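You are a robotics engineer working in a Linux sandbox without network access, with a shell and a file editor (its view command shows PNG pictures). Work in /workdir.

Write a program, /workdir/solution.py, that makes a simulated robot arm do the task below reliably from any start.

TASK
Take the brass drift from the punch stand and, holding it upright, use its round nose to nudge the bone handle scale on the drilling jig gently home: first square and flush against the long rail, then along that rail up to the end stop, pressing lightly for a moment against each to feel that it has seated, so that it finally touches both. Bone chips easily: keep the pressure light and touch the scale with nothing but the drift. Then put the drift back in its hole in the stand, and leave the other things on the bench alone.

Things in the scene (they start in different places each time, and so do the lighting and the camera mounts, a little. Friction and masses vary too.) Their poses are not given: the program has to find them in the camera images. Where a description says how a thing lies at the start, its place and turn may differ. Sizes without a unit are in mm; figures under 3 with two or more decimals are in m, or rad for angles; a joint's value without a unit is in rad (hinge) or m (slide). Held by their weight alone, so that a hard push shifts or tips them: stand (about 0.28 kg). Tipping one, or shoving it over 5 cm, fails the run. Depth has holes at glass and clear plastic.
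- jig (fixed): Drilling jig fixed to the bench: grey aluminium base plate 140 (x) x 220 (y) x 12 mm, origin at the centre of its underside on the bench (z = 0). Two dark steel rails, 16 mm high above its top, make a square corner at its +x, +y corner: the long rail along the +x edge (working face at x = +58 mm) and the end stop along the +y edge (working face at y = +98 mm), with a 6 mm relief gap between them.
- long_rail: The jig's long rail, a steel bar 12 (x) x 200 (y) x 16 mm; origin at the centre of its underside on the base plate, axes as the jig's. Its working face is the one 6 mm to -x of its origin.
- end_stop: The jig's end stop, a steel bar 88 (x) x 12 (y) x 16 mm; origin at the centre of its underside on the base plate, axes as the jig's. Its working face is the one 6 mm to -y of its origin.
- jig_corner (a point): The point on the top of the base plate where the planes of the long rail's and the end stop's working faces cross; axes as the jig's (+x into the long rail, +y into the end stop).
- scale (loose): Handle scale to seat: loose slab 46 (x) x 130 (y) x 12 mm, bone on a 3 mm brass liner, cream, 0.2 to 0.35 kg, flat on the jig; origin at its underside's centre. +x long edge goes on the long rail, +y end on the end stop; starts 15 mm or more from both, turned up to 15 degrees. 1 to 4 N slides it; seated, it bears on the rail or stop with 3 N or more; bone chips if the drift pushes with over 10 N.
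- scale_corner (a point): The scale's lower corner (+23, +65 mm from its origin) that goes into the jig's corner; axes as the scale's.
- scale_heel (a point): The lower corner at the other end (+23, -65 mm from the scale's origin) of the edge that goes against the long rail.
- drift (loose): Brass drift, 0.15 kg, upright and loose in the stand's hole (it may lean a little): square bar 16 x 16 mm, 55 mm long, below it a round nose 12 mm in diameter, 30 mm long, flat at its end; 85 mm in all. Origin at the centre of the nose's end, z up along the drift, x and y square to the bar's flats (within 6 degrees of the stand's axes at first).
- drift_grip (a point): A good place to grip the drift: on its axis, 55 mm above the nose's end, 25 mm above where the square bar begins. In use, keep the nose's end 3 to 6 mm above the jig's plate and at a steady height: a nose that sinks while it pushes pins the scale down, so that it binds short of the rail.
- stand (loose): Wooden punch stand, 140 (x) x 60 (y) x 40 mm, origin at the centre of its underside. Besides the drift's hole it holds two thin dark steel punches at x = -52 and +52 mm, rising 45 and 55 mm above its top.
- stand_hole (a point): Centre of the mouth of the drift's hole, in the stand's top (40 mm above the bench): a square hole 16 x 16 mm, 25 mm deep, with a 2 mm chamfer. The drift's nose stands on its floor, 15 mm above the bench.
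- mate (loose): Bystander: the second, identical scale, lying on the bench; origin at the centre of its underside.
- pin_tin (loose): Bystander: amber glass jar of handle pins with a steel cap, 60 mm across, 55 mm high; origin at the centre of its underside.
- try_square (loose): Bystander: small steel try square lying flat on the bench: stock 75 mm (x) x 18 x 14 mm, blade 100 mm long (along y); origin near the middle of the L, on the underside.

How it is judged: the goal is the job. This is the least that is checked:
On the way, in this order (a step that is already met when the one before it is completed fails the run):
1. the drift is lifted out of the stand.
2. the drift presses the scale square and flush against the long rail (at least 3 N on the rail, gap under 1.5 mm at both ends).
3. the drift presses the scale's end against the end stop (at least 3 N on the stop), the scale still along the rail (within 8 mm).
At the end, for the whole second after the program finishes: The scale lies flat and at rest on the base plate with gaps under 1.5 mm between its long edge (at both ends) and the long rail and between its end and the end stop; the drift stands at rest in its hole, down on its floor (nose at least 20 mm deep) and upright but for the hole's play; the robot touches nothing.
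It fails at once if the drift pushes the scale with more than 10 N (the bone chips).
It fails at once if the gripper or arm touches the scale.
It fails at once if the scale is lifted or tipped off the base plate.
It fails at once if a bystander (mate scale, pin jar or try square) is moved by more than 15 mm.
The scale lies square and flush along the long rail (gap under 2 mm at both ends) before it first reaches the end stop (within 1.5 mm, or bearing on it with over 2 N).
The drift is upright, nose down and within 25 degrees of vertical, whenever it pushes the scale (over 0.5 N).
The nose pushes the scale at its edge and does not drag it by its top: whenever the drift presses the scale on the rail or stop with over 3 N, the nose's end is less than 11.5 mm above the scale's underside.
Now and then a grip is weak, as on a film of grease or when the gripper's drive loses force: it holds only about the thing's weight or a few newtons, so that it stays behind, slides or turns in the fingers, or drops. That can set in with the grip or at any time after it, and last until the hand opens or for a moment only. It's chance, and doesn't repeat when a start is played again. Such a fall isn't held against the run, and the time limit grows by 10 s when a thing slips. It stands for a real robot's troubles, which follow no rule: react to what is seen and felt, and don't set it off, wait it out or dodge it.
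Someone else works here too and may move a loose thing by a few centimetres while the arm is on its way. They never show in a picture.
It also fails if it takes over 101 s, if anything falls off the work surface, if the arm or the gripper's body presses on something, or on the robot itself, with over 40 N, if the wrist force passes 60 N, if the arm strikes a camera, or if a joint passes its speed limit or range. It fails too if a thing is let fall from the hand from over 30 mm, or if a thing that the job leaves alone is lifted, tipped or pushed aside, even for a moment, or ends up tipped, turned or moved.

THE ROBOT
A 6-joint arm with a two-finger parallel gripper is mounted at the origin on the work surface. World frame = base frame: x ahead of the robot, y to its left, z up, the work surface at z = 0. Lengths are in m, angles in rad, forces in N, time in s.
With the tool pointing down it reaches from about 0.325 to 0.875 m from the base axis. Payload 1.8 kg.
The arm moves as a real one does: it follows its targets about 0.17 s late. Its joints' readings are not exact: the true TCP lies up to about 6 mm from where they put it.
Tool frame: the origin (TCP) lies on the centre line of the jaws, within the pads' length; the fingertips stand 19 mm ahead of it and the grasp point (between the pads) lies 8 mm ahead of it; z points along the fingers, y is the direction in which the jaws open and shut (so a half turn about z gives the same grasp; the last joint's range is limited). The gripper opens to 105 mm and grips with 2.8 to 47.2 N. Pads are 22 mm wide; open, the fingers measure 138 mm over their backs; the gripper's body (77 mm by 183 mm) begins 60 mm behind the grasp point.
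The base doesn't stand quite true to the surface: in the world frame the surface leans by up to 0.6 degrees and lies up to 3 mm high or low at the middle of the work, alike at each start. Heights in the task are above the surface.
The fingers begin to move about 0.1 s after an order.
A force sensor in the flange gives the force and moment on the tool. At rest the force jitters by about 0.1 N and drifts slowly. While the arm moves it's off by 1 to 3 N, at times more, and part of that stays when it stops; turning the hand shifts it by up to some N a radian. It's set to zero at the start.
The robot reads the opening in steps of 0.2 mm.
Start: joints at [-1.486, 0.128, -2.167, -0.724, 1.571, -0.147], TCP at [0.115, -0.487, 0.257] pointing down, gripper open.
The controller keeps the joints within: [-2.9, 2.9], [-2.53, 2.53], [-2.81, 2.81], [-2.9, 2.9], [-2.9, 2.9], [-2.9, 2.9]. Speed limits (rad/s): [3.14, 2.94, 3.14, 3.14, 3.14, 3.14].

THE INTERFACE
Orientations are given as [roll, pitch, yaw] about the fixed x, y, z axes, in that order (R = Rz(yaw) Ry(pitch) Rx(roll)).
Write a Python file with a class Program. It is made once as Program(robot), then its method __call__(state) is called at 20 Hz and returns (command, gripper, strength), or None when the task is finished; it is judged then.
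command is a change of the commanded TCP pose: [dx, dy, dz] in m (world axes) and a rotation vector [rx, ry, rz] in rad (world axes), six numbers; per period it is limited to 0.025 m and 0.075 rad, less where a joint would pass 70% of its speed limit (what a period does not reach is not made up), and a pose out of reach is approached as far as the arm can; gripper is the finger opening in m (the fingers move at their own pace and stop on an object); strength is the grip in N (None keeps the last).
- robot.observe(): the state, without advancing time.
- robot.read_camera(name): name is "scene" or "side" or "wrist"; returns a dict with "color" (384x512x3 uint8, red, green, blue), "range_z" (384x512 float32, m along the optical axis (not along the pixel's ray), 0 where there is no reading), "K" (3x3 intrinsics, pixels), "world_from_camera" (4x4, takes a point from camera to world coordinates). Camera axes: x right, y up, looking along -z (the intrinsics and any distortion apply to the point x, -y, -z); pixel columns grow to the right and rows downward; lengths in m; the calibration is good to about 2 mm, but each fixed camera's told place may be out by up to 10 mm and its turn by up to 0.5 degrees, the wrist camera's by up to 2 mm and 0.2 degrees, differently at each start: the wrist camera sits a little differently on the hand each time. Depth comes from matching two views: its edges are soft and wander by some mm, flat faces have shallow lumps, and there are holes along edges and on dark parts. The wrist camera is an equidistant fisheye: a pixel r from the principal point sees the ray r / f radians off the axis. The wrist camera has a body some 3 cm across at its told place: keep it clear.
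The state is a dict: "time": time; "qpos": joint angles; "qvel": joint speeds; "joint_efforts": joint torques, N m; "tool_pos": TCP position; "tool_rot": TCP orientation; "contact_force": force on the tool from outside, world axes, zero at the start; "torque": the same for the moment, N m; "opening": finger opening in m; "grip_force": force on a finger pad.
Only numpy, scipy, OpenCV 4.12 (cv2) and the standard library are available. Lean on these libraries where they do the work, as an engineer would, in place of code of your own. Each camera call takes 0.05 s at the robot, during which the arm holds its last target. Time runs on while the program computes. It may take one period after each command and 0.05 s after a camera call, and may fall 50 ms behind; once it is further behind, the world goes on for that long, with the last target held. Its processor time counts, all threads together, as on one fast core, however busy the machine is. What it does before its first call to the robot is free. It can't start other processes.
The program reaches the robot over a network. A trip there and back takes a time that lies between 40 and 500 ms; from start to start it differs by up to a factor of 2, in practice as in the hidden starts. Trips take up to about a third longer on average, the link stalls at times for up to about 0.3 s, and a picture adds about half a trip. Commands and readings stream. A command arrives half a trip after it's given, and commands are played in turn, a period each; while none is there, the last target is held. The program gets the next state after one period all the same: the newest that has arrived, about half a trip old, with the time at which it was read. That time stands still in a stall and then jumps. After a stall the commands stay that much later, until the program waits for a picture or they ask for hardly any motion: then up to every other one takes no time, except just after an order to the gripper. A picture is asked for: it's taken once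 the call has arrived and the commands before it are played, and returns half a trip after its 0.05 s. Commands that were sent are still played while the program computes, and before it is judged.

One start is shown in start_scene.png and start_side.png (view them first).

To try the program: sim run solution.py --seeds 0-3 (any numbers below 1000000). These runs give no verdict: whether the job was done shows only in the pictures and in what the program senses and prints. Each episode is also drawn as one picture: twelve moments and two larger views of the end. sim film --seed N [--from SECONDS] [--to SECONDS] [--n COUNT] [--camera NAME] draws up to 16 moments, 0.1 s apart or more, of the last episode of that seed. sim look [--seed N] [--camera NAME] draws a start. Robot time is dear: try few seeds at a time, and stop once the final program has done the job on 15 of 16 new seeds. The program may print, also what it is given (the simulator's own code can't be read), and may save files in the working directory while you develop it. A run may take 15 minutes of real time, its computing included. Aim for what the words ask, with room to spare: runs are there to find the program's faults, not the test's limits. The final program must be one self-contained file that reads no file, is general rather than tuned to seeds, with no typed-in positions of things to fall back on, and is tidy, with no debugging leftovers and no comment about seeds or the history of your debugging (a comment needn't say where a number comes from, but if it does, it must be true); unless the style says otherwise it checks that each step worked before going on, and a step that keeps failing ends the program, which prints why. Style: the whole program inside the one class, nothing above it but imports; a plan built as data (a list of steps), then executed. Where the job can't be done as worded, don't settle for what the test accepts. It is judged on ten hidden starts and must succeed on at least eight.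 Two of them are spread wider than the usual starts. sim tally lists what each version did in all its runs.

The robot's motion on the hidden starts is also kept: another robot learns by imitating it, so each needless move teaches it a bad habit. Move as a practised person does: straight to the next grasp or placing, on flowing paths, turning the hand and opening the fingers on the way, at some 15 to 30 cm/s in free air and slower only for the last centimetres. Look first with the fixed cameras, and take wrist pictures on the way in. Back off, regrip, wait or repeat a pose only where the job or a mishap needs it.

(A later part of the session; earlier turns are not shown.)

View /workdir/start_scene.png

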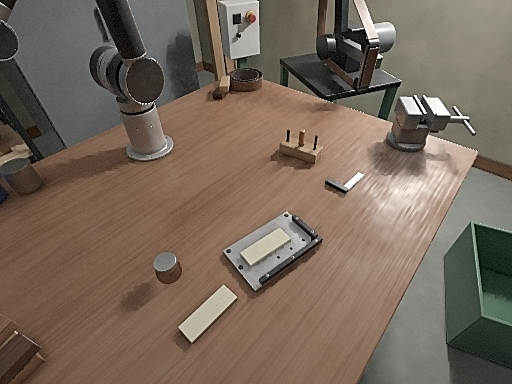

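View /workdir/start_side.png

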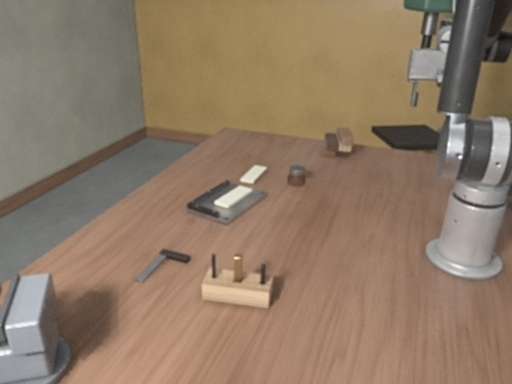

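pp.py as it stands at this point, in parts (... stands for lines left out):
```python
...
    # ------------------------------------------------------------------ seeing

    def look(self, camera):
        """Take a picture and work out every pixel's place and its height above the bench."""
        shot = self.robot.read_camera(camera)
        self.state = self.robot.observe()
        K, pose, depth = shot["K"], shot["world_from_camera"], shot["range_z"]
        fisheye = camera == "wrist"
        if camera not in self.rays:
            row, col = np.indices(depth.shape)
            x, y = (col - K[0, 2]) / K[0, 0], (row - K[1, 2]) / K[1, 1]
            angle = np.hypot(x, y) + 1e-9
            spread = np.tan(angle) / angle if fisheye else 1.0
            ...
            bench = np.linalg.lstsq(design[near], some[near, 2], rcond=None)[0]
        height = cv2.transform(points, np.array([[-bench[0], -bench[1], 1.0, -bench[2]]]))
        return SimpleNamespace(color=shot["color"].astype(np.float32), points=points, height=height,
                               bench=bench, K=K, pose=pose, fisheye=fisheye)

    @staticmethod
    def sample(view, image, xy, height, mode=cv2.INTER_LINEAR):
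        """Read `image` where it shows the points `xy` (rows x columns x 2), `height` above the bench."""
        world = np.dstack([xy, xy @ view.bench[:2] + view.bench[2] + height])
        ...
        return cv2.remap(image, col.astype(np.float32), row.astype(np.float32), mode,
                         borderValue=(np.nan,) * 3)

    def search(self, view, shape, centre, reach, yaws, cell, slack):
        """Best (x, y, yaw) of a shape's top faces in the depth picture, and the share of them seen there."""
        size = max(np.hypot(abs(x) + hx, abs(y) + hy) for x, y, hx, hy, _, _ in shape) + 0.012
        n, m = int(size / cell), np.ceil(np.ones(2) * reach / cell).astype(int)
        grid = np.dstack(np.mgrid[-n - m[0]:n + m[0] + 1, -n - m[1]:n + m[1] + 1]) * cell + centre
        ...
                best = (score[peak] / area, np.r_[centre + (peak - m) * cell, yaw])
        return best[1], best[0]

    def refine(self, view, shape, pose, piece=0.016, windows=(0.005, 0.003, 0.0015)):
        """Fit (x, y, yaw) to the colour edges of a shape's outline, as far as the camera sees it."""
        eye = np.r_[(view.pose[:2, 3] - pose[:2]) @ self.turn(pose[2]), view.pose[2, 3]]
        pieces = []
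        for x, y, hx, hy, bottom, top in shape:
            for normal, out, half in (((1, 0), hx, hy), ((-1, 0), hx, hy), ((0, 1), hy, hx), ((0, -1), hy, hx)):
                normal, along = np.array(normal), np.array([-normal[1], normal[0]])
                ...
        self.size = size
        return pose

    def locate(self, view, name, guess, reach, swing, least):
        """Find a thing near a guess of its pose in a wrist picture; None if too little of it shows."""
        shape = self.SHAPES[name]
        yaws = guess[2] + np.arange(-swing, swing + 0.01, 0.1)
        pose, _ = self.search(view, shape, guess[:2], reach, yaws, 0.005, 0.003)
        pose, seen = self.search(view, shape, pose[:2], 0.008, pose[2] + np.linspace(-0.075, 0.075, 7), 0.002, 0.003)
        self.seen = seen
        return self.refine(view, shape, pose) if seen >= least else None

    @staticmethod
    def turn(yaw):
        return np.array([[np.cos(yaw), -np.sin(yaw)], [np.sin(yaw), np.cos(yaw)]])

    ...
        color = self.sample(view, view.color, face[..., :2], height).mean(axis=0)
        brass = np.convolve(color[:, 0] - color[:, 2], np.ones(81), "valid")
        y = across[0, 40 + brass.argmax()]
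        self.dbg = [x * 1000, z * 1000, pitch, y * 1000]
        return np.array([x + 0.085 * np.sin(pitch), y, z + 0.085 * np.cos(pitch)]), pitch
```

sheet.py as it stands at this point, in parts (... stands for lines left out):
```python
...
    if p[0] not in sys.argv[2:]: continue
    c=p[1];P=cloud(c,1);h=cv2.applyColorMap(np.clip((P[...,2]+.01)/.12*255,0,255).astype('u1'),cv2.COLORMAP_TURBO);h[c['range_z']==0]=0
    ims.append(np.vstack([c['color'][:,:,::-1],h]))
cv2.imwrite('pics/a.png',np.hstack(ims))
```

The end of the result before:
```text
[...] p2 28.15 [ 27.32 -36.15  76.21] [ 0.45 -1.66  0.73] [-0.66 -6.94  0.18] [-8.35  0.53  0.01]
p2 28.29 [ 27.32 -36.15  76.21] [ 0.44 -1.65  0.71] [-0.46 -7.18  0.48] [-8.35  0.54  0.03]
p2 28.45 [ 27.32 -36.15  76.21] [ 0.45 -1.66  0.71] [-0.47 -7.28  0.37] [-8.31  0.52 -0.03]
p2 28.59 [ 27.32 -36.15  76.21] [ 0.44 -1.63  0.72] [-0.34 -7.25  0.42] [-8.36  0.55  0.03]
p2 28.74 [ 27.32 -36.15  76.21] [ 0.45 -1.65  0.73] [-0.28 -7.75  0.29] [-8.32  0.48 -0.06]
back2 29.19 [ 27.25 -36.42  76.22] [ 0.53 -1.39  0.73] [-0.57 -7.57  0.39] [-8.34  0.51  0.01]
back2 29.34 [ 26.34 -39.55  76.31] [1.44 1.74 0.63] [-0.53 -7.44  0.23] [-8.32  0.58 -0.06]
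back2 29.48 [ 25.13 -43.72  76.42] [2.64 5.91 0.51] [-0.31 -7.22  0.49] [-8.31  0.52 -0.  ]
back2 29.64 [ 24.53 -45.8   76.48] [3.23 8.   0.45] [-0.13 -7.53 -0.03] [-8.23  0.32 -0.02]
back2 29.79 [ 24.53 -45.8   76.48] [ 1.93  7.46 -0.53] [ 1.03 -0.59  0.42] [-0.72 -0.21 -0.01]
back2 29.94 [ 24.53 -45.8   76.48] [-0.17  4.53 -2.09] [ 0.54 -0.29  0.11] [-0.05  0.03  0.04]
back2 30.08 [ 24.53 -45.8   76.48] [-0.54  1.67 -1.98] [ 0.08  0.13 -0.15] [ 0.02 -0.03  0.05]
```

```bash
cd /workdir; cat > top.txt <<'E'
from types import SimpleNamespace

import cv2
import numpy as np
from scipy.ndimage import gaussian_filter1d
from scipy.optimize import least_squares
from scipy.spatial.transform import Rotation


class Program:
    """Seat the bone scale in the jig's corner with the brass drift, then put the drift back.

    Lengths are in metres. A pose on the bench is (x, y, yaw); a "height" is measured from the bench.
    Every step is a generator that yields one arm command per period.
    """

    # Things as boxes in their own frames: (x, y, half x, half y, bottom height, top height).
    SHAPES = {
        "jig": [(0, 0, 0.070, 0.110, 0, 0.012), (0.064, 0.010, 0.006, 0.100, 0.012, 0.028),
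                (0.008, 0.104, 0.044, 0.006, 0.012, 0.028)],
        "scale": [(0, 0, 0.023, 0.065, 0.012, 0.024)],
        "stand": [(0, 0, 0.070, 0.030, 0, 0.040)],
        "drift": [(0, 0, 0.008, 0.008, 0.100, 0.100)],
    }
    RAIL_X, STOP_Y = 0.058, 0.098        # working faces in the jig's frame
    SCALE_HALF = (0.023, 0.065)
    PLATE, HOLE_MOUTH, HOLE_FLOOR = 0.012, 0.040, 0.015
    DRIFT_LENGTH, NOSE_RADIUS = 0.085, 0.006
    GRIP_TO_NOSE = 0.063                 # TCP to the nose's end in a good grip
    FLANGE_TO_TCP = 0.166

    PUSH_HEIGHT = PLATE + 0.0042         # heights of the nose's end
    OVER_JIG, OVER_ALL = 0.045, 0.110
    PERIOD = 0.05
    FAST, NEAR, SLIDE, CREEP = 0.28, 0.10, 0.028, 0.0014     # m/s
    OPEN, GRIP_FORCE = 0.050, 45.0
    FLUSH = 0.0011                       # widest gap that counts as seated
    TRIES = 4

    class Mishap(Exception):
        """A step did not work; `resume` names an earlier step to go back to, if one is needed."""

        def __init__(self, why, resume=None):
            super().__init__(why)
            self.resume = resume

    def __init__(self, robot):
        self.robot = robot
        self.plan = [
            ("survey", self.survey, ()),
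            ("take drift", self.take_drift, ()),
            ("seat on rail", self.seat, ("rail",)),
            ("seat on stop", self.seat, ("stop",)),
            ("put drift back", self.put_back, ()),
        ]
        self.job = self.execute()
        self.state, self.recent = None, []
        self.position = self.rotation = None     # commanded TCP pose
        self.opening = self.OPEN
        self.rays, self.depth_gain, self.camera_from_tool = {}, None, None
        self.bench = self.jig = self.stand = None
        self.scale = None                        # pose in the jig's frame, while the nose is beside it
        self.held = None                         # the drift's pose in the hand, while it is held

    def __call__(self, state):
        self.state = state
        self.recent = self.recent[-5:] + [state]
        command = next(self.job, None)
        return None if command is None else (command, self.opening, self.GRIP_FORCE)

    def execute(self):
        self.adopt_pose()
        names = [name for name, _, _ in self.plan]
        failures = dict.fromkeys(names, 0)
        index = 0
        while index < len(self.plan):
            name, action, arguments = self.plan[index]
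            try:
                yield from action(*arguments)
                index += 1
            except self.Mishap as mishap:
                failures[name] += 1
                print(f"{self.state['time']:.1f} s, {name}: {mishap}")
                if failures[name] >= self.TRIES:
                    print(f"Stopping: '{name}' failed {self.TRIES} times.")
                    return
                index = names.index(mishap.resume or name)
                self.scale = None
                yield from self.settle()
        print("Done: the scale is seated and the drift is back in the stand.")

    # ------------------------------------------------------------------- steps

    def survey(self):
        """Find the jig and the stand roughly, with a fixed camera."""
        yield from ()
        self.camera_from_tool = np.linalg.inv(self.robot.read_camera("wrist")["world_from_camera"])
        self.camera_from_tool = self.camera_from_tool @ np.block(
            [[self.rotation.as_matrix(), self.position[:, None]], [np.eye(4)[3]]])
        middle, reach = np.array([0.53, 0.0]), (0.35, 0.6)
        for camera in ("scene", "side"):
            view = self.look(camera)
            self.jig, jig_seen = self.search(view, "jig", middle, reach, np.arange(-3.1, 3.1, 0.15), 0.008, 0.006)
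            self.stand, stand_seen = self.search(view, "stand", middle, reach, np.arange(-1.5, 1.6, 0.15), 0.008, 0.007)
            self.bench = view.bench
            if min(jig_seen, stand_seen) > 0.25:
                return
        raise self.Mishap("the fixed cameras don't show the jig and the stand")

    def take_drift(self):
        """Look at the drift from just above, and grip its bar across the flats."""
        self.opening = self.OPEN
        hover = self.place(self.stand, (0, 0), 0.140)
        yield from self.glide(self.swing(hover, hover[2]), self.pointing_down(self.stand[2]))
        view = yield from self.wrist_view()
        self.find_stand(view)
        offset = np.linalg.norm(view.points[..., :2] - self.stand[:2], axis=2)
        top = (offset < 0.020) & (np.abs(view.height - self.HOLE_FLOOR - self.DRIFT_LENGTH) < 0.004)
        if top.sum() < 60:
            raise self.Mishap("the drift is not in its hole")
        if self.depth_gain is None:
            self.depth_gain = 0.0998 / np.median(view.height[top])
            view = self.unpack(view.shot, "wrist")
            self.find_stand(view)
        guess = np.r_[view.points[top].mean(axis=0)[:2], self.stand[2]]
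        drift = self.refine(view, "drift", guess, 0.004, (0.002, 0.0015, 0.001, 0.001))
        self.note("drift", drift - self.stand, self.depth_gain)
        drift[:2] += 0.4 * (self.stand[:2] - drift[:2])      # a leaning drift is nearer the hole lower down
        yaw = self.stand[2] + np.clip(drift[2] - self.stand[2], -0.11, 0.11)
        grip = self.place(drift, (0, 0), self.HOLE_FLOOR + self.GRIP_TO_NOSE)
        yield from self.glide([grip + (0, 0, 0.035), grip], self.pointing_down(yaw), [self.FAST, self.NEAR], guard=12)
        yield from self.close_hand()

    def seat(self, side):
        """Push the scale against the long rail or the end stop, press, and check that it lies home."""
        half_x, half_y = self.SCALE_HALF
        beside = self.scale is not None
        if not beside:
            yield from self.come_to_jig()
        x, y, yaw = self.scale
        room = self.NOSE_RADIUS + 0.007
        if side == "rail":
            start = np.array([x - (half_x + room) / np.cos(yaw), y])
            # If the scale lies close to the end stop, steer it away a little.
            home = np.array([self.RAIL_X - 2 * half_x - self.NOSE_RADIUS, y - np.clip(y - 0.018, 0, 0.008)])
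        else:
            if self.gaps()[0] > self.FLUSH + 0.0005:
                raise self.Mishap("the scale has left the rail", "seat on rail")
            # Pushing off centre, and slightly towards the rail, keeps both ends on the rail.
            start = np.array([x - 0.013, y - half_y - room])
            home = np.array([x - 0.009, self.STOP_Y - 2 * half_y - self.NOSE_RADIUS])

        if beside:
            lane = x - half_x - room - 0.002
            route = [(self.nose_on_jig()[:2] * (0, 1) + (lane, 0), self.PUSH_HEIGHT),
                     ((lane, start[1] - 0.002), self.PUSH_HEIGHT), (start - (0, 0.002), self.PUSH_HEIGHT)]
        else:
            route = [(start, self.OVER_JIG - 0.008), (start, self.PUSH_HEIGHT)]
        rotation = self.upright(self.jig[2])
        points = [self.hand_for(self.place(self.jig, *spot), rotation) for spot in route]
        speeds = [0.05, 0.15, self.NEAR] if beside else [0.15, 0.05]
        yield from self.glide(points, rotation, speeds, blend=0.010, guard=8)

        normal = self.turn(self.jig[2])[:, 0 if side == "rail" else 1]
        yield from self.push(self.hand_for(self.place(self.jig, home, self.PUSH_HEIGHT), rotation), normal, side)

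    def come_to_jig(self):
        """Carry the drift over the jig's open side, and look at the jig, the scale and the grip."""
        rotation = self.upright(self.jig[2])
        hover = self.hand_for(self.place(self.jig, (-0.050, 0), self.OVER_JIG + 0.010), rotation)
        yield from self.carry(hover, rotation)
        view = yield from self.wrist_view()
        self.check_grip(view)
        self.find_scale(view)

    def push(self, home, normal, side):
        """Slide the scale until the TCP nears `home`, then creep on until the scale bears firmly."""
        zero = np.mean([state["torque"] for state in self.recent], axis=0)
        lever = self.rotation.apply(self.held.nose + (0, 0, self.FLANGE_TO_TCP))[2]

        def pressure():
            """The nose's push, from the wrist's moment, which is far quieter than its force."""
            moment = self.state["torque"] - zero
            return np.dot((-moment[1], moment[0]), normal) / lever

        direction = (home - self.position) / np.linalg.norm(home - self.position)
        sliding, speed, last_time, firm = [0.0], 0.0, None, 0
        while firm < 6:
            self.check_held()
            left, force = (home - self.position) @ direction, pressure()
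            self.trace.append((side, left, force))
            if left > 0.002:
                sliding.append(force)
            wanted = np.clip(np.median(sliding[-8:]) + 5.0, 5.5, 8.0)
            firm = firm + 1 if force > wanted - 0.7 else 0
            if left < -0.006:
                break
            limit = np.clip(3.0 * (left - 0.0012), self.CREEP, self.SLIDE)
            if left < 0.002 or force > 4.8:
                limit = np.clip((wanted - force) * 0.0003, 0, self.CREEP) if not firm else 0.0
            if force > 8.8:
                limit = -self.CREEP
            speed = min(limit, speed + 0.007)
            stalled = self.state["time"] == last_time and left < 0.004
            last_time = self.state["time"]
            yield self.step_to(self.position + direction * speed * self.PERIOD * (not stalled), self.rotation)
        self.note("press", side, left, force, np.median(sliding[-8:]), max(f for s, _, f in self.trace if s == side))

        view = self.look("wrist")
        trouble = None if firm else "the pressure did not build up"
        try:
            self.check_grip(view)
            self.find_scale(view)
            rail_gap, stop_gap = self.gaps()
            self.note("gaps", rail_gap, stop_gap, self.scale, self.nose_on_jig(view))
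            if rail_gap > self.FLUSH:
                raise self.Mishap(f"the scale is {1000 * rail_gap:.1f} mm off the rail", "seat on rail")
            if side == "stop" and stop_gap > self.FLUSH:
                raise self.Mishap(f"the scale is {1000 * stop_gap:.1f} mm short of the stop")
            if trouble:
                raise self.Mishap(trouble)
        except self.Mishap:
            yield from self.ease_off(direction, pressure)
            raise
        if side == "stop":
            yield from self.ease_off(direction, pressure)

    def ease_off(self, direction, pressure):
        """Draw the nose clear before it rises, so that it can't lift the scale by friction."""
        yield from self.glide([self.position - 0.008 * direction], speeds=[0.04])
        for _ in range(12):
            if pressure() < 1.0:
                break
            yield self.step_to(self.position - 0.0003 * direction, self.rotation)

    def put_back(self):
        """Carry the drift over the stand, line its nose up with the hole, set it down and let go."""
        rotation = self.upright(self.stand[2])
        yield from self.carry(self.hand_for(self.place(self.stand, (0, 0), self.OVER_ALL), rotation), rotation)
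        for _ in range(self.TRIES):
            view = yield from self.wrist_view()
            self.check_grip(view)
            self.find_stand(view)
            rotation = self.upright(self.stand[2])
            mouth = self.hand_for(self.place(self.stand, (0, 0), self.HOLE_MOUTH), rotation)
            off = self.position - mouth
            self.note("mouth", off, self.stand)
            if np.linalg.norm(off[:2]) < 0.004 and off[2] < 0.020:
                break
            yield from self.glide([mouth + (0, 0, 0.030), mouth + (0, 0, 0.012)], rotation, [0.2, self.NEAR], guard=12)
        else:
            raise self.Mishap("the nose does not line up with the hole")
        floor = mouth - (0, 0, self.HOLE_MOUTH - self.HOLE_FLOOR)
        yield from self.glide([mouth + (0, 0, 0.006), mouth - (0, 0, 0.004), floor + (0, 0, 0.004), floor],
                              rotation, [0.04, 0.03, 0.05, 0.02], guard=10)
        yield from self.open_hand(0.040)
        yield from self.glide([self.position + (0, 0, 0.065)], speeds=[0.2])
        view = yield from self.wrist_view()
        self.find_stand(view)
        over_hole = np.linalg.norm(view.points[..., :2] - self.stand[:2], axis=2) < 0.018
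        top = over_hole & (np.abs(view.height - self.HOLE_FLOOR - self.DRIFT_LENGTH) < 0.003)
        self.note("end", top.sum(), np.median(view.height[top]), view.points[top].mean(axis=0)[:2] - self.stand[:2])
        if top.sum() < 150:
            raise self.Mishap("the drift is not down in its hole")

    # ------------------------------------------------------------------- the hand

    def close_hand(self):
        yield from self.pause(2)
        self.opening = 0.0
        for _ in range(30):
            yield from self.pause(1)
            if self.state["opening"] < 0.010 or self.state["grip_force"] > 0.6 * self.GRIP_FORCE:
                break
        if not 0.013 < self.state["opening"] < 0.021:
            raise self.Mishap("the fingers did not close on the drift's bar")
        self.held = SimpleNamespace(nose=np.array([0, 0, self.GRIP_TO_NOSE]), pitch=0.0)

    def open_hand(self, opening):
        yield from self.pause(3)
        self.opening, self.held = opening, None
        for _ in range(30):
            yield from self.pause(1)
            if self.state["opening"] > 0.021:
                return
        raise self.Mishap("the fingers did not open")

    def check_held(self):
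        if self.held is not None and self.state["opening"] < 0.011:
            self.held = None
            raise self.Mishap("the drift has left the fingers", "take drift")

    def check_grip(self, view):
        self.check_held()
        seen = self.inspect_drift(view)
        self.note("hand", seen, self.state["opening"], self.state["grip_force"])
        if seen is None:
            raise self.Mishap("the drift doesn't show between the fingers")
        self.held = SimpleNamespace(nose=seen[0], pitch=seen[1])

    # ------------------------------------------------------------------- places

    def find_stand(self, view):
        self.stand = self.locate(view, "stand", self.stand, 0.08, 0.6, 0.25)

    def find_scale(self, view):
        """Measure the jig, and the scale in the jig's frame."""
        self.jig = self.locate(view, "jig", self.jig, 0.03, 0.2, 0.25)
        scale = self.locate(view, "scale", self.jig, 0.06, 0.5, 0.5)
        self.scale = np.r_[(scale[:2] - self.jig[:2]) @ self.turn(self.jig[2]), scale[2] - self.jig[2]]

    def gaps(self):
        """The scale's wider gap to the long rail, and its gap to the end stop."""
        x, y, yaw = self.scale
        half_x, half_y = self.SCALE_HALF
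        return self.RAIL_X - (x + half_x * np.cos(yaw) - half_y * abs(np.sin(yaw))), self.STOP_Y - y - half_y

    def place(self, pose, xy, height):
        """World point for a point in a thing's frame."""
        xy = pose[:2] + self.turn(pose[2]) @ xy
        return np.r_[xy, xy @ self.bench[:2] + self.bench[2] + height]

    def nose_on_jig(self, view=None):
        nose = self.position + self.rotation.apply(self.held.nose)
        if view is not None:
            nose = (view.pose @ self.camera_from_tool @ np.r_[self.held.nose, 1])[:3]
        return np.r_[(nose[:2] - self.jig[:2]) @ self.turn(self.jig[2]), nose[2] - nose[:2] @ self.bench[:2] - self.bench[2]]

    def hand_for(self, nose, rotation):
        """TCP position that puts the nose's end at `nose`."""
        return nose - rotation.apply(self.held.nose)

    @staticmethod
    def pointing_down(yaw):
        return Rotation.from_euler("xyz", [np.pi, 0, yaw])

    def upright(self, yaw):
        """Hand orientation that holds the drift upright; a slight lean is left as it is."""
        pitch = self.held.pitch if abs(self.held.pitch) > 0.04 else 0.0
        return self.pointing_down(yaw) * Rotation.from_rotvec([0, -pitch, 0])

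    # ------------------------------------------------------------------- moving

    def adopt_pose(self):
        self.position = np.array(self.state["tool_pos"])
        self.rotation = Rotation.from_euler("xyz", self.state["tool_rot"])

    def step_to(self, position, rotation):
        command = np.r_[position - self.position, (rotation * self.rotation.inv()).as_rotvec()]
        self.position, self.rotation = position, rotation
        return command

    def pause(self, periods):
        for _ in range(periods):
            yield np.zeros(6)

    def settle(self):
        """Let the arm come to rest; if it fell short of its commands, go on from where it is."""
        yield from self.pause(6)
        for _ in range(20):
            if np.abs(self.state["qvel"]).max() < 0.015:
                break
            yield from self.pause(1)
        if np.linalg.norm(self.state["tool_pos"] - self.position) > 0.004:
            self.adopt_pose()

    def wrist_view(self):
        view = self.look("wrist")
        self.note("lag", self.state["tool_pos"] - self.position)
        if np.linalg.norm(self.state["tool_pos"] - self.position) > 0.012:
            yield from self.settle()
        return view

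    def swing(self, goal, level):
        """Waypoints to `goal` that rise to world height `level` and curve around the robot's base."""
        start = self.position
        distance = np.linalg.norm(goal[:2] - start[:2])
        if distance < 0.03:
            return [goal]
        points = [np.r_[start[:2], level]] if start[2] < level - 0.005 else []
        radii = np.linalg.norm([start[:2], goal[:2]], axis=1)
        bearings = np.arctan2([start[1], goal[1]], [start[0], goal[0]])
        count = int(abs(bearings[1] - bearings[0]) / 0.45)
        for share in np.arange(1, count + 1) / (count + 1):
            radius, bearing = np.interp(share, (0, 1), radii), np.interp(share, (0, 1), bearings)
            height = np.interp(share, (0, 1), (max(start[2], level), level))
            points.append(np.array([radius * np.cos(bearing), radius * np.sin(bearing), height]))
        if goal[2] < level - 0.005:
            last = points[-1] if points else start
            back = last[:2] - goal[:2]
            points.append(np.r_[goal[:2] + back * min(0.5, 0.06 / np.linalg.norm(back)), level])
        return points + [goal]

    def carry(self, goal, rotation):
        """Take the held drift to `goal`, over whatever stands in between."""
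        near = np.linalg.norm(goal[:2] - self.position[:2]) < 0.13 and np.abs(self.nose_on_jig()[:2]).max() < 0.12
        level = self.hand_for(self.place(self.jig, (0, 0), self.OVER_JIG if near else self.OVER_ALL), rotation)[2]
        yield from self.glide(self.swing(goal, max(level, goal[2])), rotation, blend=0.05, turn_after=0.035)

    def glide(self, points, rotation=None, speeds=None, blend=0.08, guard=None, turn_after=0.0):
        """Move through `points` with rounded corners, turning the hand on the way.

        `speeds` limits each leg. The move stops at a force of `guard`, or when the drift is lost.
        """
        corners = np.array([self.position, *points])
        legs = np.linalg.norm(np.diff(corners, axis=0), axis=1) + 1e-9
        speeds = speeds or [self.FAST] * len(legs)
        path, caps = [corners[:1]], [[speeds[0]]]
        share = np.linspace(0, 1, 21)[1:, None]
        for k, corner in enumerate(corners[1:]):
            last = k + 1 == len(legs)
            cut = 0.0 if last else min(blend, legs[k] / 2, legs[k + 1] / 2)
            entry = corner + (corners[k] - corner) * cut / legs[k]
            path.append(path[-1][-1] + (entry - path[-1][-1]) * share)
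            caps.append(np.full(20, speeds[k]))
            if not last:
                leave = corner + (corners[k + 2] - corner) * cut / legs[k + 1]
                path.append((1 - share) ** 2 * entry + 2 * share * (1 - share) * corner + share ** 2 * leave)
                bend = np.linalg.norm(entry + leave - 2 * corner) + 1e-9
                caps.append(np.minimum(np.linspace(speeds[k], speeds[k + 1], 20), 1.2 * cut / np.sqrt(bend) + 0.01))
        path, speed = np.vstack(path), np.concatenate(caps)
        pieces = np.linalg.norm(np.diff(path, axis=0), axis=1)
        speed[[0, -1]] = 0.0
        for k in range(len(pieces)):
            speed[k + 1] = min(speed[k + 1], np.sqrt(speed[k] ** 2 + 2 * 0.7 * pieces[k]))
        for k in reversed(range(len(pieces))):
            speed[k] = min(speed[k], np.sqrt(speed[k + 1] ** 2 + 2 * 0.5 * pieces[k]))
        times = np.r_[0, np.cumsum(2 * pieces / (speed[1:] + speed[:-1] + 1e-9) + 1e-9)]
        along = np.r_[0, np.cumsum(pieces)]

        first = self.rotation
        turn = (rotation * first.inv()).as_rotvec() if rotation is not None else np.zeros(3)
        begin = min(np.interp(turn_after, along, times) / times[-1], 0.5)
        count = int(np.ceil(max(times[-1], np.linalg.norm(turn) / 0.7 / (1 - begin)) / self.PERIOD))
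        zero = np.mean([state["contact_force"] for state in self.recent[-2:]], axis=0)
        for k in range(1, count + 1):
            self.check_held()
            if guard and np.linalg.norm(self.state["contact_force"] - zero) > guard:
                yield from self.glide([self.position + (0, 0, 0.030)])
                raise self.Mishap("the hand met something in its way")
            position = np.array([np.interp(times[-1] * k / count, times, axis) for axis in path.T])
            turned = np.clip((k / count - begin) / (1 - begin), 0, 1)
            yield self.step_to(position, Rotation.from_rotvec(turn * turned ** 2 * (3 - 2 * turned)) * first)

E
python3 - <<'E'
s=open('percep.txt').read()
s=s.replace('''        """Take a picture and work out every pixel's place and its height above the bench."""
        shot = self.robot.read_camera(camera)
        self.state = self.robot.observe()
''','''        shot = self.robot.read_camera(camera)
        self.state = self.robot.observe()
        return self.unpack(shot, camera)

    def unpack(self, shot, camera):
        """Work out every pixel's place in the world and its height above the bench."""
''')
s=s.replace('''        if camera not in self.rays:''','''        if fisheye and self.depth_gain:
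            depth = depth * np.float32(self.depth_gain)
        if camera not in self.rays:''')
s=s.replace("pose=pose, fisheye=fisheye)","pose=pose, fisheye=fisheye, shot=shot)")
s=s.replace("def search(self, view, shape,","def search(self, view, name,").replace("        size = max(np","        shape = self.SHAPES[name]\n        size = max(np")
s=s.replace("def refine(self, view, shape,","def refine(self, view, name,").replace("        for x, y, hx, hy, bottom, top in shape:","        for x, y, hx, hy, bottom, top in self.SHAPES[name]:")
a=s.index("    def locate");b=s.index("    @staticmethod\n    def turn")
s=s[:a]+'''    def locate(self, view, name, guess, reach, swing, least):
        """Measure a thing's pose in a wrist picture, starting from a guess."""
        yaws = guess[2] + np.arange(-swing, swing + 0.01, 0.1)
        pose, _ = self.search(view, name, guess[:2], reach, yaws, 0.005, 0.003)
        pose, seen = self.search(view, name, pose[:2], 0.008, pose[2] + np.linspace(-0.075, 0.075, 7), 0.002, 0.003)
        if seen < least:
            raise self.Mishap(f"the wrist camera doesn't show the {name}")
        self.bench = view.bench
        return self.refine(view, name, pose)

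'''+s[b:]
h=open('hand.txt').read().replace("        self.dbg = [x * 1000, z * 1000, pitch, y * 1000]\n","")
open('solution.py','w').write(open('top.txt').read()+s+h)
E
cat > dev.txt <<'E'

import pickle, time, os
np.set_printoptions(precision=4, suppress=True, linewidth=200)
_P = Program
class Program(_P):
    def __init__(s, robot):
        s.log=[]; s.shots=[]; s.trace=[]; s.notes=[]
        class R:
            def read_camera(_, n):
                c=robot.read_camera(n); s.shots.append((n,robot.observe()['time'],c)); return c
            def observe(_): return robot.observe()
        super().__init__(R())
    def note(s,*a):
        print('  %.1f'%s.state['time'],*[np.round(x,4) if isinstance(x,(float,np.floating)) else x for x in a])
    def __call__(s, st):
        try: r=super().__call__(st)
        except Exception:
            import traceback; print(traceback.format_exc()); r=None
        s.log.append((dict(st),s.position.copy(),s.opening))
        if r is None or (st['time']>100 and not hasattr(s,'sv')):
            s.sv=1;n='data/r%d.pkl'%(time.time()*1000%1e8)
            pickle.dump(dict(log=s.log,shots=s.shots,trace=s.trace,gain=s.depth_gain,cft=s.camera_from_tool,jig=s.jig,stand=s.stand),open(n,'wb'));print('saved',n)
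        return r
E
cat > go.sh <<'E'
cat solution.py dev.txt $2 > dev.py; sim run dev.py --seeds $1
E
sh go.sh 3-6
```

```text
seed 3: ran (29.67 s, 0.44 s of it while the program computed)
  peaks (forces smoothed over 0.04 s; joint_speed as a share of its limit): {'wrist_N': 5.79, 'joint_speed': 0.24}
  printed:
      4.6 lag [ 0.0009 -0.0038  0.002 ]
      4.6 drift [ 0.0002 -0.001  -0.132 ] 1.0051
      8.3 lag [-0.0035  0.0044  0.0017]
      8.3 hand (array([-0.0003,  0.0004,  0.0645]), np.float64(0.010933215116638202)) 0.0157 44.9825
      14.8 press rail -0.0018 5.5703 0.4951 5.5726
      15.2 hand (array([-0.0016,  0.0004,  0.0644]), np.float64(-0.009010465691129876)) 0.0157 44.9824
      15.2 gaps 0.0004 0.0442 [ 0.0346 -0.0112 -0.0003] [ 0.0058 -0.0102  0.0165]
      21.5 press stop -0.0011 5.5416 0.2531 5.5772
      21.7 hand (array([-0.0009,  0.0004,  0.0645]), np.float64(0.0017612672321422743)) 0.0157 45.0214
      21.7 gaps 0.0006 -0.0002 [ 0.0345  0.0332 -0.0023] [ 0.0271 -0.038   0.0171]
      25.0 lag [ 0.0034 -0.0042  0.0008]
      25.0 hand (array([-0.0015,  0.0004,  0.0644]), np.float64(-0.0068350179943450174)) 0.0157 44.9825
      25.0 mouth [0.0034 0.0014 0.073 ] [0.3879 0.3195 0.0225]
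      25.9 lag [ 0.0002 -0.0006  0.0048]
      25.9 hand (array([-0.0019,  0.0006,  0.0644]), np.float64(-0.014119305579235302)) 0.0157 44.9826
      25.9 mouth [-0.0014 -0.0001  0.0118] [0.3889 0.3194 0.0173]
      28.3 lag [-0.0028 -0.0017 -0.0045]
      28.3 end 463 0.0999 [ 0.0022 -0.0001]
    Done: the scale is seated and the drift is back in the stand.
    saved data/r22088019.pkl
seed 4: ran (26.31 s, 0.47 s of it while the program computed)
  peaks (forces smoothed over 0.04 s; joint_speed as a share of its limit): {'wrist_N': 5.68, 'joint_speed': 0.21}
  printed:
      2.8 lag [-0.0029 -0.0024  0.0018]
      2.8 drift [-0.0004 -0.0008 -0.0034] 1.0058
      7.0 lag [ 0.0003 -0.0064  0.0038]
      7.0 hand (array([-0.0023,  0.0002,  0.0642]), np.float64(-0.01663236685381813)) 0.0157 44.9958
      11.8 press rail 0.0001 5.5785 0.4301 5.5785
      12.1 hand (array([-0.0017,  0.0004,  0.0642]), np.float64(-0.009045992683738714)) 0.0157 44.9957
      12.1 gaps 0.0002 0.0386 [ 0.035  -0.0056  0.0031] [ 0.0062 -0.0011  0.0164]
      18.5 press stop -0.0014 5.4988 0.1923 5.4988
      18.7 hand (array([-0.0019,  0.0002,  0.0642]), np.float64(-0.013534705836301808)) 0.0157 45.0321
      18.7 gaps 0.0 -0.0002 [0.0352 0.0332 0.0035] [ 0.0265 -0.0378  0.0168]
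      21.6 lag [0.0006 0.0037 0.0033]
      21.6 hand (array([-0.0012,  0.0002,  0.0642]), np.float64(-0.0031107233745130427)) 0.0157 44.9958
      21.6 mouth [ 0.0029 -0.0001  0.0696] [ 0.5175 -0.3362 -0.012 ]
      22.4 lag [ 0.0008 -0.001   0.0029]
      22.4 hand (array([-0.0016,  0.0002,  0.0642]), np.float64(-0.007158807741487376)) 0.0157 44.9958
      22.4 mouth [-0.0004  0.0001  0.0117] [ 0.5175 -0.3362 -0.0112]
      24.9 lag [-0.0013  0.0004 -0.003 ]
      24.9 end 470 0.1001 [ 0.0013 -0.0012]
    Done: the scale is seated and the drift is back in the stand.
    saved data/r22087022.pkl
seed 5: ran (28.62 s, 0.4 s of it while the program computed)
  peaks (forces smoothed over 0.04 s; joint_speed as a share of its limit): {'wrist_N': 5.72, 'joint_speed': 0.25}
  printed:
      4.6 lag [ 0.0003 -0.0037  0.0018]
      4.6 drift [-0.0004 -0.0002  0.0505] 0.9968
      8.0 lag [-0.0031  0.0039  0.0014]
      8.0 hand (array([-0.0017,  0.0006,  0.0644]), np.float64(-0.014225965884703779)) 0.0157 44.9359
      13.6 press rail -0.0004 5.6402 0.3574 5.6402
      13.8 hand (array([-0.0018,  0.0008,  0.0644]), np.float64(-0.016401115613390388)) 0.0157 44.9418
      13.8 gaps 0.0004 0.0475 [ 0.0347 -0.0145  0.0008] [ 0.0058 -0.012   0.0165]
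      20.4 press stop -0.0014 5.6298 0.2386 5.6298
      20.7 hand (array([-0.0017,  0.0006,  0.0644]), np.float64(-0.013216812797197736)) 0.0157 44.9677
      20.7 gaps 0.0004 -0.0001 [0.0349 0.0331 0.0042] [ 0.0264 -0.0377  0.0169]
      23.9 lag [ 0.0026 -0.0039  0.0006]
      23.9 hand (array([-0.0015,  0.0006,  0.0643]), np.float64(-0.011729068733455073)) 0.0157 44.9358
      23.9 mouth [0.0049 0.0005 0.0717] [ 0.4448  0.2368 -0.21  ]
      24.8 lag [ 0.0003 -0.0006  0.0037]
      24.8 hand (array([-0.0018,  0.0006,  0.0644]), np.float64(-0.013660442928111851)) 0.0157 44.9359
      24.8 mouth [-0.0018  0.0005  0.0118] [ 0.4463  0.2364 -0.2102]
      27.2 lag [-0.0023 -0.0016 -0.0035]
      27.2 end 455 0.1 [ 0.0014 -0.0001]
    Done: the scale is seated and the drift is back in the stand.
    saved data/r22088428.pkl
seed 6: ran (27.42 s, 0.42 s of it while the program computed)
  peaks (forces smoothed over 0.04 s; joint_speed as a share of its limit): {'wrist_N': 5.61, 'joint_speed': 0.23}
  printed:
      4.8 lag [ 0.0003 -0.0042  0.0005]
      4.8 drift [ 0.0009 -0.0009  0.0421] 0.9986
      8.2 lag [-0.0013  0.0053  0.0034]
      8.2 hand (array([-0.0003,  0.001 ,  0.0645]), np.float64(-0.0038294497325492625)) 0.0157 44.7809
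      13.8 press rail -0.0011 5.4885 0.519 5.4885
      14.0 hand (array([-0.0005,  0.001 ,  0.0644]), np.float64(-0.008655062279920547)) 0.0157 44.7714
      14.0 gaps 0.0003 0.0377 [ 0.0349 -0.0047 -0.0033] [ 0.0065 -0.0047  0.0165]
      19.7 press stop -0.0005 5.8653 0.5615 5.8653
      19.9 hand (array([-0.0008,  0.0008,  0.0645]), np.float64(-0.01460624698834606)) 0.0157 44.7929
      19.9 gaps 0.0004 0.0001 [0.0348 0.0329 0.0033] [ 0.0257 -0.0384  0.0168]
      22.9 lag [ 0.002  -0.0062  0.    ]
      22.9 hand (array([0.    , 0.001 , 0.0645]), np.float64(-0.0016219448139458417)) 0.0157 44.781
      22.9 mouth [0.0044 0.0015 0.0723] [0.4132 0.3167 0.2856]
      23.7 lag [0.002  0.0003 0.0054]
      23.7 hand (array([-0.0007,  0.0008,  0.0645]), np.float64(-0.009765443294823276)) 0.0157 44.7808
      23.7 mouth [-0.0022 -0.0003  0.0119] [0.4147 0.3169 0.2841]
      26.0 lag [-0.0029 -0.0014 -0.0048]
      26.0 end 460 0.0998 [0.0016 0.0012]
    Done: the scale is seated and the drift is back in the stand.
    saved data/r22088898.pkl
seed 3 drawn, picture: /workdir/pics/film_21_3.png
seed 4 drawn, picture: /workdir/pics/film_21_4.png
seed 5 drawn, picture: /workdir/pics/film_21_5.png
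seed 6 drawn, picture: /workdir/pics/film_21_6.png
4 run
```

View /workdir/pics/film_21_3.png

```bash
cd /workdir; cat > plot.py <<'E'
import pickle,sys,cv2,numpy as np
ims=[]
for f in sys.argv[1:]:
    d=pickle.load(open(f,'rb'));L=d['log'];t=np.array([l[0]['time'] for l in L]);P=np.array([l[0]['tool_pos'] for l in L]);F=np.array([l[0]['contact_force'] for l in L]);M=np.array([l[0]['torque'] for l in L])
    im=np.full((450,1900,3),255,'u1');X=t/max(t[-1],28)*1890
    for k in range(int(t[-1])+1):
        x=int(k/max(t[-1],28)*1890);cv2.line(im,(x,0),(x,450),(225,225,225));cv2.putText(im,str(k),(x,12),0,.35,(0,0,0))
    for y in range(0,450,25):cv2.line(im,(0,y),(1900,y),(235,235,235))
    pl=lambda y,c:cv2.polylines(im,[np.c_[X,y].astype('i4')],False,c,1,cv2.LINE_AA)
    v=np.r_[0,np.linalg.norm(np.diff(P,axis=0),axis=1)/np.maximum(np.diff(t),.02)]
    pl(150-v*400,(0,0,0));pl(np.clip(200-(P[:,2]-np.median(P[(P[:,2]<.09),2]))*25000/2,100,260),(255,0,0))
    k=len(t)//3;pl(350+(M[:,0]-M[k,0])/.23*12.5,(0,160,0));pl(350-(M[:,1]-M[k,1])/.23*12.5,(0,0,255));pl(350-(F[:,2]-F[k,2])*12.5,(255,0,255))
    pl(450-np.array([l[0]['grip_force'] for l in L]),(0,160,255));pl(450-np.array([l[0]['opening'] for l in L])*1000,(160,160,0))
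    ims.append(im)
cv2.imwrite('pics/a.png',np.vstack(ims))
E
python3 plot.py data/r2208*
```

View /workdir/pics/a.png

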